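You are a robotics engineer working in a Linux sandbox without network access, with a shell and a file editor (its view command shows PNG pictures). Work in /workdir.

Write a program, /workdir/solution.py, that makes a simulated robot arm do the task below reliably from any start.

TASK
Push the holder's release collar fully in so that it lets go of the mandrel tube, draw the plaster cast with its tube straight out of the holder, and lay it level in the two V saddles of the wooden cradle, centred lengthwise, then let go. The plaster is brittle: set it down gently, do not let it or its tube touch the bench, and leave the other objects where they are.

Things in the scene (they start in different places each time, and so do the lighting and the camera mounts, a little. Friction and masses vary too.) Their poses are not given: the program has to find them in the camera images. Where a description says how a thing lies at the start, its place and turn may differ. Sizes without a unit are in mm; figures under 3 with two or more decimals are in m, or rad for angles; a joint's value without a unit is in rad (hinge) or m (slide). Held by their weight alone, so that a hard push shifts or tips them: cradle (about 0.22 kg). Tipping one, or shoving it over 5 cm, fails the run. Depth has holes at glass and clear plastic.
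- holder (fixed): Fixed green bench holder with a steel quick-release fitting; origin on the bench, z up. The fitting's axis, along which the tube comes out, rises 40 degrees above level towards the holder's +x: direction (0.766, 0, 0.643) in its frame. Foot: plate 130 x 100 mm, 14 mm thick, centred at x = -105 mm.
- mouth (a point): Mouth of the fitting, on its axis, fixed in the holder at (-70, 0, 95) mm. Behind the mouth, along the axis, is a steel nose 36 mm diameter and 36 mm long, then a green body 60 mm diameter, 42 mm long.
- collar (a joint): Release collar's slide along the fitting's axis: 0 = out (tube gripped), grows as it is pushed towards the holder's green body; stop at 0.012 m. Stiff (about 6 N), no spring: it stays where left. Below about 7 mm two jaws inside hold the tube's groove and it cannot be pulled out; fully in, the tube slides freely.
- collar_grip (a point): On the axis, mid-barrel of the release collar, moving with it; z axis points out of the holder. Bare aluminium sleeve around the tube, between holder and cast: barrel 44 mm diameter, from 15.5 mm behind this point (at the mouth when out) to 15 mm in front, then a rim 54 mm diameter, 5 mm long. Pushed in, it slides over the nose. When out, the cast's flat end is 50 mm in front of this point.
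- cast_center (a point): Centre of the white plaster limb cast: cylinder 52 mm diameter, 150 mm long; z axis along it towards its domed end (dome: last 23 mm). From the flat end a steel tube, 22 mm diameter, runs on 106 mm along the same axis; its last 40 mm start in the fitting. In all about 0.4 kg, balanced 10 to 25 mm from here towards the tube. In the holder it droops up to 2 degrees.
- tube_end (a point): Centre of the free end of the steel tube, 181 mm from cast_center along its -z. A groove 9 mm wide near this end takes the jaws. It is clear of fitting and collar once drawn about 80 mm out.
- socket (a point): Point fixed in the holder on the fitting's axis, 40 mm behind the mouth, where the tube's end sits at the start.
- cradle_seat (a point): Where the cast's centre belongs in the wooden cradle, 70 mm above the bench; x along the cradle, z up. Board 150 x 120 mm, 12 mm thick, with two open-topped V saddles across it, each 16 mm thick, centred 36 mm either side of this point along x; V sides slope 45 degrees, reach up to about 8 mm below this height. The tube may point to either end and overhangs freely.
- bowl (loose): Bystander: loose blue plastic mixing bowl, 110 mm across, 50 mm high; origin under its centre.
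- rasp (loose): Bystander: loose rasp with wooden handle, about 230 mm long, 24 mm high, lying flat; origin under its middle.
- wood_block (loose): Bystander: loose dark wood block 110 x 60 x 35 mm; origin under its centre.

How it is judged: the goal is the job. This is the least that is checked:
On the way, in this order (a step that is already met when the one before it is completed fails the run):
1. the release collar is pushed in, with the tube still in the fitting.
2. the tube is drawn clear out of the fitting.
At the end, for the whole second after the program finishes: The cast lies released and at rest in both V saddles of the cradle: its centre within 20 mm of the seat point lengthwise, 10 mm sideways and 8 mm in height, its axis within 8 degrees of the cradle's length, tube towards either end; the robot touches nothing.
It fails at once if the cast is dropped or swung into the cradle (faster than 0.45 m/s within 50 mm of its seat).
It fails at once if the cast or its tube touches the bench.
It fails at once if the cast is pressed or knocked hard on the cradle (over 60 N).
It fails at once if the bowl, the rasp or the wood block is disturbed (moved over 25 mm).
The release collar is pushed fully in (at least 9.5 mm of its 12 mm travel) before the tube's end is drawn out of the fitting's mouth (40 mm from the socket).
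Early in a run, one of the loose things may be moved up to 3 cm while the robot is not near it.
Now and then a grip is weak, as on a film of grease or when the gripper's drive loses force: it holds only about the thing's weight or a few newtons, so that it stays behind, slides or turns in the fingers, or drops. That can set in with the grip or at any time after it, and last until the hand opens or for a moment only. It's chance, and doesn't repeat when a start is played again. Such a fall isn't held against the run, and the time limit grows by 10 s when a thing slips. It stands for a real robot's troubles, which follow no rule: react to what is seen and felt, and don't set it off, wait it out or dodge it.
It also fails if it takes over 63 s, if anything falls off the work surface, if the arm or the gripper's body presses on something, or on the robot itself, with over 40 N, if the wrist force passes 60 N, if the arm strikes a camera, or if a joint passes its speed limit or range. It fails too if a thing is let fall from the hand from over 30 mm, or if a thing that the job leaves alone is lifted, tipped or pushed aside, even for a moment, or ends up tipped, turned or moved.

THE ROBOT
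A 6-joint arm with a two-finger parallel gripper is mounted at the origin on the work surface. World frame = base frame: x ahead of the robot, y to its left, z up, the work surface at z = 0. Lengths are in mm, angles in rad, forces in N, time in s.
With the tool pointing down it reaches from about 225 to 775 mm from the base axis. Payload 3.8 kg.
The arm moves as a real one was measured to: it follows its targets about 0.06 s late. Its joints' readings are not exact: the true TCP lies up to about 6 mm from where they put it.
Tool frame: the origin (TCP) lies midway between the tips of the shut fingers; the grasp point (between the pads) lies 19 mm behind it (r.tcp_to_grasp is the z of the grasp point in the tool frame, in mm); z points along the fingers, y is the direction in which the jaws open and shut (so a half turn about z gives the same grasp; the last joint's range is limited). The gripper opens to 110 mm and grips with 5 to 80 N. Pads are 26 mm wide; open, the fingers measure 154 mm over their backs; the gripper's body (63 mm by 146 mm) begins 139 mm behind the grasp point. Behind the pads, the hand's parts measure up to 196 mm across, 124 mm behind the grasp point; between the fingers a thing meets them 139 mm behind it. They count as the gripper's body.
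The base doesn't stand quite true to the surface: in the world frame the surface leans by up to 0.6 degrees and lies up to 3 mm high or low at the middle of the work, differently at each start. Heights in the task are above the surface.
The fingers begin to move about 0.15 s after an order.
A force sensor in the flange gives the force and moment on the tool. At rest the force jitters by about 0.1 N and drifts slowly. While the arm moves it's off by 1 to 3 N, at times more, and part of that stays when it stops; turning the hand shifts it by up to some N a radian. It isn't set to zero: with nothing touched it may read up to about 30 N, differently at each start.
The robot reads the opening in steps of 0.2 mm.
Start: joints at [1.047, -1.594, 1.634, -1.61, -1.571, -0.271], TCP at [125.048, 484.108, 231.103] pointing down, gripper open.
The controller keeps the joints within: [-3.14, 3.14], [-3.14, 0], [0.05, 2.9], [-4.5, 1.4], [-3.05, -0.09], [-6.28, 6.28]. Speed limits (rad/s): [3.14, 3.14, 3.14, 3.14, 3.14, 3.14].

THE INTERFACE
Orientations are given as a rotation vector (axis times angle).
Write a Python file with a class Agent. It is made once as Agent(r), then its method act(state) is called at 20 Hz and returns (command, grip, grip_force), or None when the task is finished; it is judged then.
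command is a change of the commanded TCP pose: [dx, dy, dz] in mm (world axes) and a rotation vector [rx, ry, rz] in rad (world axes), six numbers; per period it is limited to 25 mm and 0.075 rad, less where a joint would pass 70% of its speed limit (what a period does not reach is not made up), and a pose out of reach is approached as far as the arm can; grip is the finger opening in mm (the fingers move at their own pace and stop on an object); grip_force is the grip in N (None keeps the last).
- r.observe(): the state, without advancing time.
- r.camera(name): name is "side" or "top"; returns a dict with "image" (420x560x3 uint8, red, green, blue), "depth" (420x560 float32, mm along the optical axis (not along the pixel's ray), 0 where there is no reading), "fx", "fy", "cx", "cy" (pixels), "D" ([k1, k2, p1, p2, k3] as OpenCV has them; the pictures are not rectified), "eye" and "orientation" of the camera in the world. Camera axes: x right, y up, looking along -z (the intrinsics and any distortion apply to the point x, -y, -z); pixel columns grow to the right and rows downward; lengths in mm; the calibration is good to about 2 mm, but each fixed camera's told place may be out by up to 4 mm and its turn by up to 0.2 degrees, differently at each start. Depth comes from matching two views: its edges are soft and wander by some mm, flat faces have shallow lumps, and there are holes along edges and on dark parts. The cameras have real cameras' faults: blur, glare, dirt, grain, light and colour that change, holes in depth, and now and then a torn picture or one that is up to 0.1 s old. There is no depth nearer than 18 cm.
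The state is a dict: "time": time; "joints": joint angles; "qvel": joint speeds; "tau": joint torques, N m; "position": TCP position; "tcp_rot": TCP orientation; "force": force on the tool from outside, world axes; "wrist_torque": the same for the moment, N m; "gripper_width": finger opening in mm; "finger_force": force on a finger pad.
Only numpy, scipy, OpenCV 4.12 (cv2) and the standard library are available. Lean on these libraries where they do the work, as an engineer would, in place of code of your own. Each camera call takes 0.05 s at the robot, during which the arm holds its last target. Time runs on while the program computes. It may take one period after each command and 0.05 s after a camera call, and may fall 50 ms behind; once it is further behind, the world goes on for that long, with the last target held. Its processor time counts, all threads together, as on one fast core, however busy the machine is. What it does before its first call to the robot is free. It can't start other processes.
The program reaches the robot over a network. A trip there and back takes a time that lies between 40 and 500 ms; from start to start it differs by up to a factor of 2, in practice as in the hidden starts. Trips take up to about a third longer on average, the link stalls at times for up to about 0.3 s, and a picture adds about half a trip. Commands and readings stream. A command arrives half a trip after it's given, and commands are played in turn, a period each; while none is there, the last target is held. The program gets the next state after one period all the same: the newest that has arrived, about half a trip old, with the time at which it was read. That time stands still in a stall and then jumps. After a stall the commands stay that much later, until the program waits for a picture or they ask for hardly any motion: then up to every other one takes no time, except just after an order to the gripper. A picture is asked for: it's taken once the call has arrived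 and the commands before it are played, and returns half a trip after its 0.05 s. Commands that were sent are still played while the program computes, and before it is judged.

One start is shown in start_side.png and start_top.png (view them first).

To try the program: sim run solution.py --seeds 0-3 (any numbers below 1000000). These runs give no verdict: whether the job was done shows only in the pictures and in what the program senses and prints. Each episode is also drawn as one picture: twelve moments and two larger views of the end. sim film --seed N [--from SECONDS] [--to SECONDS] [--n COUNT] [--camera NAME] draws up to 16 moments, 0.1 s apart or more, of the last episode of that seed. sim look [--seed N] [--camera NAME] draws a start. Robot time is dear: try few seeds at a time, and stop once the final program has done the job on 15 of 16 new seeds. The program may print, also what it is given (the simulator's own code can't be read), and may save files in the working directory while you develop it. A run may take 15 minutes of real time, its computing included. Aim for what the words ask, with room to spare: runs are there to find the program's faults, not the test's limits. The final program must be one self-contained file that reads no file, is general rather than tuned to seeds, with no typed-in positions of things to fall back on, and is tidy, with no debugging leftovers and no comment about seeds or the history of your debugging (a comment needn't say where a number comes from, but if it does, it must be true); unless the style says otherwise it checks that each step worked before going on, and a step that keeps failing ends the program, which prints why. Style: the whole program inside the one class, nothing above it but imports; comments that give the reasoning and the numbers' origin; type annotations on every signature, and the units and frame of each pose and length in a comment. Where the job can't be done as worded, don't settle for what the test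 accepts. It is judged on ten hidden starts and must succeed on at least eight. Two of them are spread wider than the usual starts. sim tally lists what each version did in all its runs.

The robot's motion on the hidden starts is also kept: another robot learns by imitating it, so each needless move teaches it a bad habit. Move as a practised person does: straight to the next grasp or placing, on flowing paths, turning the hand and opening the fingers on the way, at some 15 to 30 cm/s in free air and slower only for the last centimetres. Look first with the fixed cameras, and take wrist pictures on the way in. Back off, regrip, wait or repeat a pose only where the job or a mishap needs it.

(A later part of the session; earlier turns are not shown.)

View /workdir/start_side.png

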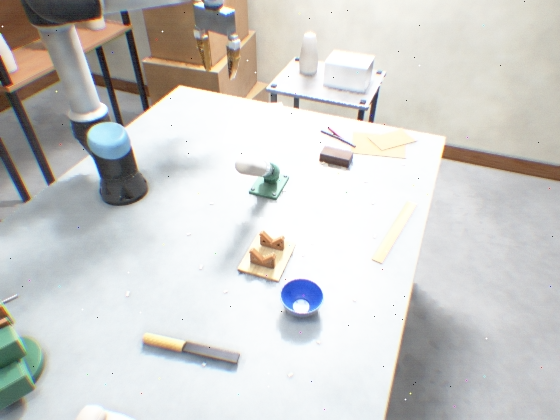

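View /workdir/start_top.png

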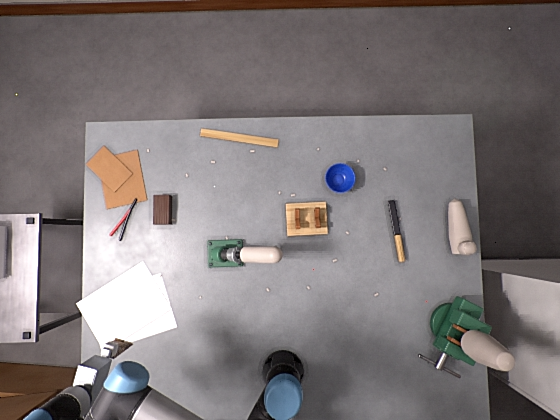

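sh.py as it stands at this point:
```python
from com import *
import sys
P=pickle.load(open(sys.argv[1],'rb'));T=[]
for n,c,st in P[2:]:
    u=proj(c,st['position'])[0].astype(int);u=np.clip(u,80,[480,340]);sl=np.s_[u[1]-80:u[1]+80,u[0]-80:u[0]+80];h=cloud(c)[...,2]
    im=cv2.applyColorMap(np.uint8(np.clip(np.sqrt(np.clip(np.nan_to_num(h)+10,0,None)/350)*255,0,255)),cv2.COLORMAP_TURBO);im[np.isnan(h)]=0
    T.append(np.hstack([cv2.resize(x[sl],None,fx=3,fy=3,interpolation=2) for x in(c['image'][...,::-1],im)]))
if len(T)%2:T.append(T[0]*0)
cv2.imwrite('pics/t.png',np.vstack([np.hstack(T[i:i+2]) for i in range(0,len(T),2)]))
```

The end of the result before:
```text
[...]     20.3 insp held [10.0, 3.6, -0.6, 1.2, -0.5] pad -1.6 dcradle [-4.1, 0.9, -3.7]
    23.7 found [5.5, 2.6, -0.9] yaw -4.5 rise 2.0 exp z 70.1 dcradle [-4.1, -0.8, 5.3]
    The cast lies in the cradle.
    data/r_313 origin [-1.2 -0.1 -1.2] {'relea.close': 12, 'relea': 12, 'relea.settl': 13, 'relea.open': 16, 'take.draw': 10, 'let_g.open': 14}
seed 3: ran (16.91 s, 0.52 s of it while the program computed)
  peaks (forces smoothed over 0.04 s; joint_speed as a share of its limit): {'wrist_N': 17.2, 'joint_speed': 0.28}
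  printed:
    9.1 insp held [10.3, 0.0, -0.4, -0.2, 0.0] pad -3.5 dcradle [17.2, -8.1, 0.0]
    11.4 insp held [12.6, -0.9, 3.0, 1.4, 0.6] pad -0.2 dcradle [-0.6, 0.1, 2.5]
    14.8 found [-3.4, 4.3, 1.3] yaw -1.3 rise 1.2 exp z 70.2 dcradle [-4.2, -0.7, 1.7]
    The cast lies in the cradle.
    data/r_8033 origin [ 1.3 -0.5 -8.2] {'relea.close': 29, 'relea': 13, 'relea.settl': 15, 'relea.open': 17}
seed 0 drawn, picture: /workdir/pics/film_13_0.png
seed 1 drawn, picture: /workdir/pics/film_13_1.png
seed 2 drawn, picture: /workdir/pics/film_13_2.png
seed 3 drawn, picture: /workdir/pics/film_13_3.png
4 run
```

```bash
cd /workdir; ls data; awk '$2~/close|open|settl/||$2=="relea"||$2=="lay_d"||($2~/draw/&&NR%2)' data/r_1647.txt; python3 sh.py data/r_313.pkl
```

View /workdir/pics/t.png

```text
r_1647.pkl
r_1647.txt
r_313.pkl
r_313.txt
r_630_482.pkl
r_630_482.txt
r_8033.pkl
r_8033.txt
r_967.pkl
r_967.txt
s0.pkl
s1.pkl
s2.pkl
s3.pkl
s4.pkl
s5.pkl
s6.pkl
s7.pkl
 3.54 relea.close  p  563.7  109.7  100.7  -93.7   40.0 | e   -0.0   -0.2    4.1 | F    0.0    0.0    0.0 | T   0.02  -1.69  -0.01 | w  80.0 ff  0.0
 3.58 relea.close  p  563.6  108.3   99.1  -93.7   40.0 | e   -0.0   -0.2    1.9 | F    0.0    0.0    0.0 | T   0.01  -1.66  -0.01 | w  80.0 ff  0.0
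 3.61 relea.close  p  563.6  107.7   98.4  -93.7   40.0 | e   -0.0   -0.2    1.1 | F    0.0    0.0    0.0 | T   0.01  -1.69  -0.01 | w  80.0 ff  0.0
 3.67 relea.close  p  563.6  107.0   97.6  -93.8   40.0 | e   -0.1   -0.1    0.0 | F    0.0    0.0    0.0 | T   0.00  -1.67  -0.01 | w  80.0 ff  0.0
 3.74 relea.close  p  563.6  107.0   97.5  -93.8   40.0 | e   -0.0   -0.1   -0.1 | F    0.0    0.0    0.0 | T  -0.01  -1.67  -0.00 | w  80.0 ff  0.0
 3.78 relea.close  p  563.7  107.0   97.5  -93.8   40.0 | e   -0.0   -0.0   -0.1 | F    0.0    0.0    0.0 | T   0.01  -1.67  -0.02 | w  80.0 ff  0.0
 3.84 relea.close  p  563.7  107.0   97.5  -93.8   40.0 | e   -0.0   -0.0   -0.0 | F    0.0    0.0    0.0 | T  -0.00  -1.68   0.01 | w  78.4 ff  0.0
 3.88 relea.close  p  563.7  107.0   97.6  -93.8   40.0 | e   -0.0   -0.0   -0.0 | F   -0.4   -0.0   -0.2 | T   0.00  -1.66  -0.02 | w  70.8 ff  0.0
 3.93 relea.close  p  563.8  107.0   97.6  -93.8   40.0 | e   -0.1   -0.8   -0.0 | F   -3.9  -26.8    6.6 | T   8.36  -2.69  -0.24 | w  52.4 ff 11.9
 3.98 relea.close  p  565.1  107.0   98.0  -93.9   40.0 | e   -0.3   -0.6    0.3 | F   -4.9  -20.5    6.3 | T   6.36  -3.26  -0.25 | w  50.4 ff 10.1
 4.03 relea.close  p  565.2  106.9   98.0  -94.0   40.0 | e   -0.3   -1.5    0.3 | F   -4.4  -19.8    5.7 | T   6.24  -3.21  -0.25 | w  50.1 ff 10.0
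 4.08 relea.close  p  565.2  106.9   98.0  -94.0   40.0 | e   -0.3   -2.4    0.3 | F   -4.4  -19.7    5.3 | T   6.23  -3.21  -0.24 | w  50.1 ff 10.0
 4.14 relea.close  p  565.5  106.9   97.9  -94.0   40.0 | e   -0.3   -3.2    0.3 | F   -4.4  -19.3    5.3 | T   6.12  -3.15  -0.24 | w  49.6 ff 10.0
 4.18 relea.close  p  566.1  106.9   98.0  -94.0   40.0 | e   -0.3   -3.6    0.3 | F   -4.1  -19.5    5.7 | T   6.19  -3.18  -0.25 | w  48.2 ff 10.0
 4.23 relea.close  p  567.1  106.8   98.0  -94.0   40.0 | e   -0.3   -2.7    0.3 | F   -3.9  -20.0    6.0 | T   6.24  -3.14  -0.23 | w  46.2 ff 10.0
 4.28 relea.close  p  568.1  106.7   98.0  -94.0   40.0 | e   -0.3   -1.8    0.3 | F   -4.4  -19.7    5.4 | T   6.24  -3.10  -0.21 | w  44.2 ff 10.0
 4.33 relea.close  p  569.1  106.6   98.0  -94.0   40.0 | e   -0.3   -0.8    0.3 | F   -2.7  -14.2    3.6 | T   4.58  -2.73  -0.16 | w  42.5 ff 10.0
 4.38 relea.close  p  569.5  106.6   97.9  -93.9   40.0 | e   -0.3   -0.3    0.2 | F   -0.3   -5.3   -0.5 | T   1.79  -1.78  -0.05 | w  42.2 ff 10.0
 4.44 relea.close  p  569.8  106.6   97.7  -93.8   40.0 | e   -0.2    6.1    0.1 | F    1.7    1.7   -1.9 | T  -0.45  -1.21  -0.01 | w  42.0 ff 10.0
 5.33 relea        p  564.5  116.2   90.0  -93.8   40.1 | e   -1.7    0.2    0.1 | F    6.4    0.5   -1.7 | T  -0.14   0.14  -0.06 | w  41.2 ff 40.0
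 5.38 relea        p  564.6  116.4   89.8  -93.8   40.1 | e   -1.5    0.3    0.1 | F    9.7    1.6   -1.8 | T  -0.57   1.30  -0.05 | w  41.2 ff 40.0
 5.42 relea        p  564.6  116.5   89.8  -93.8   40.1 | e   -1.6    0.3    0.1 | F   10.9    1.8   -2.1 | T  -0.72   1.68  -0.04 | w  41.2 ff 40.0
 5.48 relea        p  564.6  116.5   89.8  -93.8   40.1 | e   -1.8    0.3    0.1 | F   11.2    2.2   -2.1 | T  -0.77   1.79  -0.05 | w  41.2 ff 40.0
 5.54 relea        p  564.6  116.5   89.8  -93.8   40.1 | e   -1.9    0.3    0.1 | F   11.8    2.1   -2.3 | T  -0.82   1.91  -0.07 | w  41.2 ff 40.0
 5.58 relea.settl  p  564.6  116.5   89.7  -93.8   40.1 | e   -1.8    0.3    0.1 | F   12.6    2.8   -2.3 | T  -0.93   2.14  -0.07 | w  41.2 ff 40.0
 5.62 relea.open   p  564.6  116.5   89.7  -93.8   40.1 | e   -0.9    0.1    0.0 | F   13.3    3.0   -2.3 | T  -1.01   2.39  -0.06 | w  41.2 ff 40.0
 5.68 relea.open   p  564.6  116.5   89.7  -93.8   40.1 | e    0.0    0.0    0.0 | F   14.3    3.5   -2.3 | T  -1.15   2.72  -0.06 | w  41.2 ff 40.0
 5.73 relea.open   p  564.6  116.6   89.7  -93.8   40.2 | e    0.1    0.0    0.0 | F   15.3    3.9   -2.6 | T  -1.29   2.99  -0.07 | w  41.2 ff 40.0
 5.78 relea.open   p  564.6  116.6   89.7  -93.8   40.2 | e    0.1    0.0    0.0 | F   15.8    4.0   -2.5 | T  -1.37   3.19  -0.08 | w  41.2 ff 40.0
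 5.84 relea.open   p  564.7  116.8   89.4  -93.8   40.1 | e    0.4    0.1   -0.1 | F    7.8    0.6   -0.6 | T  -0.25   0.62  -0.01 | w  42.0 ff 10.0
 5.88 relea.open   p  564.7  116.7   89.5  -93.8   40.1 | e    0.2    0.1   -0.0 | F    3.9    0.3    0.2 | T  -0.02  -0.61  -0.00 | w  42.0 ff 10.0
 5.94 relea.open   p  564.6  116.4   89.8  -93.8   40.0 | e   -0.1    0.1   -0.0 | F    1.5    0.3    0.2 | T   0.01  -1.34  -0.00 | w  42.6 ff  4.6
 5.97 relea.open   p  564.6  116.4   89.8  -93.8   40.0 | e   -0.1    0.0   -0.0 | F    0.5    0.5   -0.0 | T  -0.01  -1.67   0.00 | w  48.8 ff  0.0
 7.03 take.close   p  557.6   12.5  171.0  -93.8   38.1 | e    5.2    0.1    0.1 | F    0.0    0.0    0.0 | T   0.00  -1.42  -0.02 | w  80.0 ff  0.0
 7.08 take.close   p  557.4   10.2  172.8  -93.8   38.1 | e    2.3    0.1    0.1 | F    0.0    0.0    0.0 | T   0.01  -1.46  -0.02 | w  80.0 ff  0.0
 7.12 take.close   p  557.3    9.1  173.6  -93.8   38.1 | e    0.8    0.1    0.1 | F    0.0    0.0    0.0 | T  -0.01  -1.47  -0.00 | w  80.0 ff  0.0
 7.19 take.close   p  557.2    8.4  174.1  -93.8   38.1 | e   -0.1    0.0    0.0 | F    0.0    0.0    0.0 | T   0.00  -1.55  -0.02 | w  80.0 ff  0.0
 7.23 take.close   p  557.2    8.3  174.2  -93.8   38.1 | e   -0.1    0.0    0.0 | F    0.0    0.0    0.0 | T  -0.00  -1.60  -0.01 | w  80.0 ff  0.0
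 7.28 take.close   p  557.2    8.3  174.1  -93.8   38.1 | e   -0.1   -0.0   -0.0 | F    0.0    0.0    0.0 | T  -0.00  -1.61  -0.00 | w  80.0 ff  0.0
 7.33 take.close   p  557.2    8.3  174.1  -93.8   38.1 | e   -0.1   -0.0   -0.0 | F    0.0    0.0    0.0 | T   0.00  -1.61  -0.02 | w  80.0 ff  0.0
 7.38 take.close   p  557.2    8.4  174.1  -93.8   38.1 | e   -0.0   -0.0   -0.0 | F   -0.0    0.1   -0.1 | T   0.00  -1.61  -0.01 | w  73.2 ff  0.0
 7.43 take.close   p  557.1    8.4  174.1  -93.7   38.1 | e   -0.0    0.9   -0.0 | F    2.9   12.7   -0.9 | T  -3.63  -0.63  -0.13 | w  54.1 ff  4.1
 7.49 take.close   p  557.1    8.4  174.2  -93.7   38.1 | e   -0.1   -0.1    0.0 | F    0.9    3.8   -2.9 | T  -1.08  -1.33  -0.20 | w  50.1 ff 10.0
 7.59 take.draw    p  558.1    8.4  174.2  -93.7   38.1 | e   -0.0    0.9    0.1 | F    1.0    3.4   -2.9 | T  -0.94  -1.30  -0.17 | w  50.1 ff 10.0
 7.66 take.draw    p  557.6    8.5  174.2  -93.7   38.1 | e    0.5    0.4    0.1 | F    1.0    2.7   -1.6 | T  -0.64  -1.50  -0.03 | w  49.0 ff 40.0
 7.79 take.draw    p  557.2    8.5  174.2  -93.8   38.1 | e    1.7    0.0    0.1 | F   -0.3    0.2   -1.6 | T  -0.09  -1.78   0.15 | w  49.0 ff 40.0
 7.88 take.draw    p  557.2    8.3  174.2  -93.8   38.1 | e    3.9    0.0   -0.1 | F   -1.8   -0.2   -1.6 | T  -0.02  -2.23   0.16 | w  49.0 ff 40.0
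 7.98 take.draw    p  557.1    8.2  174.4  -93.8   38.0 | e    7.3   -0.1   -0.2 | F   -7.1   -0.7   -1.5 | T   0.14  -4.03   0.25 | w  49.0 ff 40.0
 8.07 take.draw    p  557.0    7.7  174.7  -93.7   38.0 | e   11.8   -0.2   -0.4 | F  -11.0   -0.7   -1.4 | T   0.22  -4.89   0.37 | w  49.0 ff 40.0
 8.19 take.draw    p  556.8    4.7  177.1  -93.7   38.0 | e   14.7   -0.2   -0.6 | F   -7.9   -1.2    1.0 | T   0.31  -3.84   0.30 | w  49.0 ff 40.0
 8.28 take.draw    p  556.6    1.4  179.7  -93.7   38.0 | e   18.5   -0.2   -0.8 | F   -4.6   -0.4    2.1 | T   0.29  -3.05   0.18 | w  49.0 ff 40.0
 8.39 take.draw    p  556.2   -3.7  183.9  -93.7   38.1 | e   21.4   -0.2   -1.0 | F   -2.8   -0.7    3.1 | T   0.14  -2.56   0.07 | w  49.0 ff 40.0
 8.49 take.draw    p  555.8   -9.4  188.6  -93.7   38.1 | e   24.5   -0.2   -1.2 | F   -3.7   -0.8    3.7 | T  -0.01  -2.50   0.00 | w  49.0 ff 40.0
 8.57 take.draw    p  555.5  -15.0  193.3  -93.7   38.1 | e   28.5   -0.2   -1.3 | F   -3.5   -0.8    3.8 | T  -0.00  -2.52  -0.00 | w  49.0 ff 40.0
 8.68 take.draw    p  555.0  -22.5  199.7  -93.7   38.1 | e   30.3   -0.2   -1.4 | F   -3.4    0.1    4.3 | T  -0.00  -2.51   0.01 | w  49.0 ff 40.0
 8.79 take.draw    p  554.3  -32.2  207.8  -93.7   38.1 | e   28.5   -0.2   -1.3 | F   -3.1   -0.9    3.7 | T   0.00  -2.47  -0.00 | w  49.0 ff 40.0
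 8.88 take.draw    p  553.9  -39.6  214.0  -93.7   38.1 | e   27.8   -0.2   -1.3 | F   -2.3   -0.1    3.7 | T   0.02  -2.47   0.00 | w  49.0 ff 40.0
 8.99 take.draw    p  553.2  -49.8  222.6  -93.7   38.1 | e   20.3   -0.2   -1.0 | F   -2.4   -0.2    3.9 | T   0.02  -2.40  -0.00 | w  49.0 ff 40.0
 9.06 take.draw    p  552.9  -55.1  227.1  -93.7   38.1 | e   16.3   -0.2   -0.9 | F   -2.3   -1.4    4.1 | T   0.01  -2.38  -0.01 | w  49.0 ff 40.0
 9.19 take.draw    p  552.4  -63.1  233.8  -93.7   38.1 | e    6.7   -0.2   -0.5 | F   -1.7   -0.7    2.8 | T   0.00  -2.35   0.01 | w  49.0 ff 40.0
11.41 lay_d        p  730.6   25.7  100.1  -92.5    0.7 | e   -0.1   -0.3   -0.6 | F    0.0    0.0    0.0 | T   0.03  -0.02  -0.04 | w  49.0 ff 40.0
12.02 lay_d        p  730.6   25.7  100.1  -92.5    0.7 | e   -0.4   -0.1   -0.5 | F    0.1   -0.3   -0.1 | T   0.03  -0.02  -0.05 | w  49.0 ff 40.0
12.06 lay_d        p  730.6   25.7  100.1  -92.5    0.7 | e   -1.1    0.3    0.1 | F   -0.0   -0.2   -0.2 | T   0.03  -0.02  -0.06 | w  49.0 ff 40.0
12.09 lay_d        p  730.6   25.7  100.1  -92.5    0.7 | e   -2.1    0.8    1.6 | F    0.2   -0.4   -0.1 | T   0.03   0.00  -0.06 | w  49.0 ff 40.0
12.16 lay_d        p  730.6   25.7  100.1  -92.5    0.7 | e   -3.0    1.3    4.1 | F   -0.0   -0.4   -0.1 | T   0.03   0.01  -0.05 | w  49.0 ff 40.0
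12.20 lay_d        p  730.6   25.8  100.1  -92.5    0.7 | e   -3.5    1.5    7.2 | F   -0.0   -0.4   -0.0 | T   0.06   0.03  -0.06 | w  49.0 ff 40.0
12.26 lay_d        p  730.4   26.3   99.9  -92.4    0.7 | e   -3.5    1.5   10.4 | F   -0.3   -0.4   -0.5 | T   0.08   0.05  -0.03 | w  49.0 ff 40.0
12.31 lay_d        p  730.1   27.0   99.2  -92.2    0.6 | e   -3.0    1.3   12.9 | F    0.1   -0.7   -0.8 | T   0.07   0.03  -0.03 | w  49.0 ff 40.0
12.37 lay_d        p  729.6   28.0   97.4  -91.9    0.4 | e   -2.2    0.9   13.8 | F    0.4   -0.2   -0.5 | T   0.05   0.01  -0.04 | w  49.0 ff 40.0
12.42 lay_d        p  729.3   28.8   94.9  -91.4    0.1 | e   -1.3    0.5   13.3 | F    0.3    0.1   -1.8 | T   0.04   0.00  -0.03 | w  49.0 ff 40.0
12.45 lay_d        p  729.0   29.3   92.8  -91.1   -0.0 | e   -0.8    0.3   12.7 | F   -0.4   -0.5   -1.0 | T   0.01  -0.00  -0.04 | w  49.0 ff 40.0
12.52 lay_d        p  728.7   29.8   88.3  -90.5   -0.4 | e   -0.3   -0.1    9.1 | F   -0.4    0.4   -1.7 | T   0.02   0.07  -0.05 | w  49.0 ff 40.0
12.56 lay_d        p  728.5   29.9   85.7  -90.3   -0.5 | e   -0.2   -0.2    6.9 | F    0.1   -0.8   -0.1 | T   0.01   0.13  -0.06 | w  49.0 ff 40.0
12.62 lay_d        p  728.4   30.0   82.6  -90.1   -0.6 | e   -0.1   -0.4    4.0 | F   -0.2   -0.7   -0.2 | T   0.02   0.10  -0.05 | w  49.0 ff 40.0
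12.67 lay_d        p  728.4   30.0   80.7  -90.1   -0.6 | e   -0.1   -0.3    2.1 | F   -0.2   -0.4   -0.6 | T   0.02   0.10  -0.04 | w  49.0 ff 40.0
12.71 lay_d        p  728.4   30.1   79.5  -90.1   -0.6 | e   -0.0   -0.4    1.2 | F    0.2   -0.2   -0.5 | T   0.02   0.10  -0.05 | w  49.0 ff 40.0
12.75 lay_d        p  728.4   30.1   78.7  -90.1   -0.6 | e   -0.0   -0.4    0.6 | F    0.2    0.2   -0.1 | T   0.03   0.08  -0.04 | w  49.0 ff 40.0
12.81 lay_d        p  728.4   30.1   78.1  -90.1   -0.6 | e    0.0   -0.4    0.3 | F   -0.4   -0.1    0.2 | T   0.01   0.10  -0.04 | w  49.0 ff 40.0
12.87 lay_d        p  728.4   30.1   77.9  -90.1   -0.6 | e    0.0   -0.4    0.3 | F   -0.1   -0.3    0.1 | T   0.02   0.09  -0.04 | w  49.0 ff 40.0
12.91 lay_d        p  728.5   30.1   77.9  -90.1   -0.6 | e   -0.0   -0.3    0.5 | F   -0.2   -0.4   -0.1 | T   0.03   0.10  -0.04 | w  49.0 ff 40.0
12.95 lay_d        p  728.5   30.1   77.8  -90.1   -0.6 | e   -0.0   -0.3    0.7 | F   -0.4   -0.2   -0.7 | T   0.03   0.10  -0.05 | w  49.0 ff 40.0
12.98 lay_d        p  728.5   30.1   77.6  -90.1   -0.6 | e   -0.0   -0.3    0.8 | F    0.1   -0.5   -0.1 | T   0.03   0.09  -0.06 | w  49.0 ff 40.0
13.03 lay_d        p  728.5   30.1   77.4  -90.1   -0.6 | e    0.0   -0.3    0.8 | F   -0.1   -0.3   -0.5 | T   0.06   0.09  -0.04 | w  49.0 ff 40.0
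13.11 lay_d        p  728.5   30.1   77.1  -90.1   -0.6 | e   -0.0   -0.2    0.7 | F   -0.4   -0.8   -1.3 | T   0.21   0.08  -0.03 | w  49.0 ff 40.0
13.16 lay_d        p  728.6   30.1   76.9  -90.1   -0.6 | e   -0.0   -0.2    0.8 | F    0.1   -0.8   -1.7 | T   0.27   0.07  -0.03 | w  49.0 ff 40.0
13.21 lay_d        p  728.7   30.1   76.7  -90.1   -0.6 | e   -0.0   -0.1    0.9 | F    0.0   -1.2   -2.7 | T   0.36   0.06  -0.01 | w  49.0 ff 40.0
13.26 lay_d        p  728.8   30.1   76.6  -90.1   -0.6 | e   -0.0   -0.0    1.0 | F   -0.3   -1.7   -2.7 | T   0.43   0.07   0.00 | w  49.0 ff 40.0
13.31 lay_d        p  728.8   30.1   76.4  -90.1   -0.6 | e   -0.1    0.0    1.1 | F   -0.2   -1.9   -3.0 | T   0.45   0.04   0.00 | w  49.0 ff 40.0
13.37 lay_d        p  728.8   30.1   76.1  -90.1   -0.6 | e   -0.0   -0.0    1.0 | F   -0.2   -1.7   -2.8 | T   0.38   0.07  -0.02 | w  49.0 ff 40.0
13.40 lay_d        p  728.8   30.1   75.9  -90.1   -0.6 | e   -0.0   -0.0    1.1 | F    0.0   -1.7   -2.9 | T   0.42   0.04  -0.01 | w  49.0 ff 40.0
13.46 lay_d        p  728.8   30.1   75.6  -90.1   -0.6 | e   -0.0    0.0    1.1 | F   -0.1   -1.9   -3.0 | T   0.42   0.05  -0.02 | w  49.0 ff 40.0
13.49 lay_d        p  728.8   30.1   75.5  -90.1   -0.6 | e   -0.0    0.0    1.2 | F   -0.2   -1.6   -3.0 | T   0.43   0.06  -0.03 | w  49.0 ff 40.0
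13.55 lay_d        p  728.8   30.1   75.2  -90.1   -0.6 | e   -0.0    0.0    1.1 | F   -0.3   -1.9   -3.1 | T   0.42   0.07  -0.05 | w  49.0 ff 40.0
13.60 lay_d        p  728.8   30.1   75.0  -90.1   -0.6 | e   -0.0    0.0    1.1 | F   -0.0   -1.8   -3.1 | T   0.45   0.08  -0.02 | w  49.0 ff 40.0
13.65 lay_d        p  728.8   30.1   74.7  -90.1   -0.6 | e   -0.0    0.0    1.2 | F   -0.2   -2.1   -2.9 | T   0.45   0.10  -0.03 | w  49.0 ff 40.0
13.71 lay_d        p  728.8   30.1   74.4  -90.1   -0.6 | e   -0.0    0.0    1.1 | F   -0.2   -1.7   -3.1 | T   0.45   0.08  -0.03 | w  49.0 ff 40.0
13.76 let_g.open   p  728.9   30.1   74.3  -90.1   -0.6 | e   -0.0    0.0    0.5 | F   -0.5   -1.7   -5.0 | T   0.40   0.01   0.01 | w  49.0 ff 40.0
13.82 let_g.open   p  729.0   30.1   74.2  -90.1   -0.6 | e    0.0    0.1   -0.1 | F   -0.7   -1.6   -6.1 | T   0.27  -0.05   0.04 | w  49.0 ff 40.0
13.85 let_g.open   p  729.0   30.1   74.1  -90.1   -0.6 | e    0.0    0.1   -0.2 | F   -1.0   -1.1   -7.0 | T   0.16  -0.09   0.07 | w  49.0 ff 40.0
13.90 let_g.open   p  729.0   30.1   74.0  -90.1   -0.6 | e    0.0    0.1   -0.3 | F   -1.3   -0.6   -8.8 | T  -0.01  -0.14   0.11 | w  49.0 ff 40.0
13.94 let_g.open   p  729.1   30.1   73.9  -90.1   -0.6 | e    0.0    0.2   -0.4 | F   -0.7   -2.6   -6.4 | T   0.67  -0.04   0.03 | w  50.1 ff 10.0
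14.01 let_g.open   p  729.0   30.1   74.1  -90.1   -0.6 | e    0.0    0.1   -0.2 | F   -0.4   -2.0   -2.9 | T   0.44  -0.01  -0.03 | w  50.1 ff 10.0
14.07 let_g.open   p  728.9   30.1   74.2  -90.1   -0.6 | e   -0.0    0.0   -0.1 | F   -0.3   -1.2   -3.4 | T   0.27   0.01  -0.05 | w  51.6 ff  1.0
```

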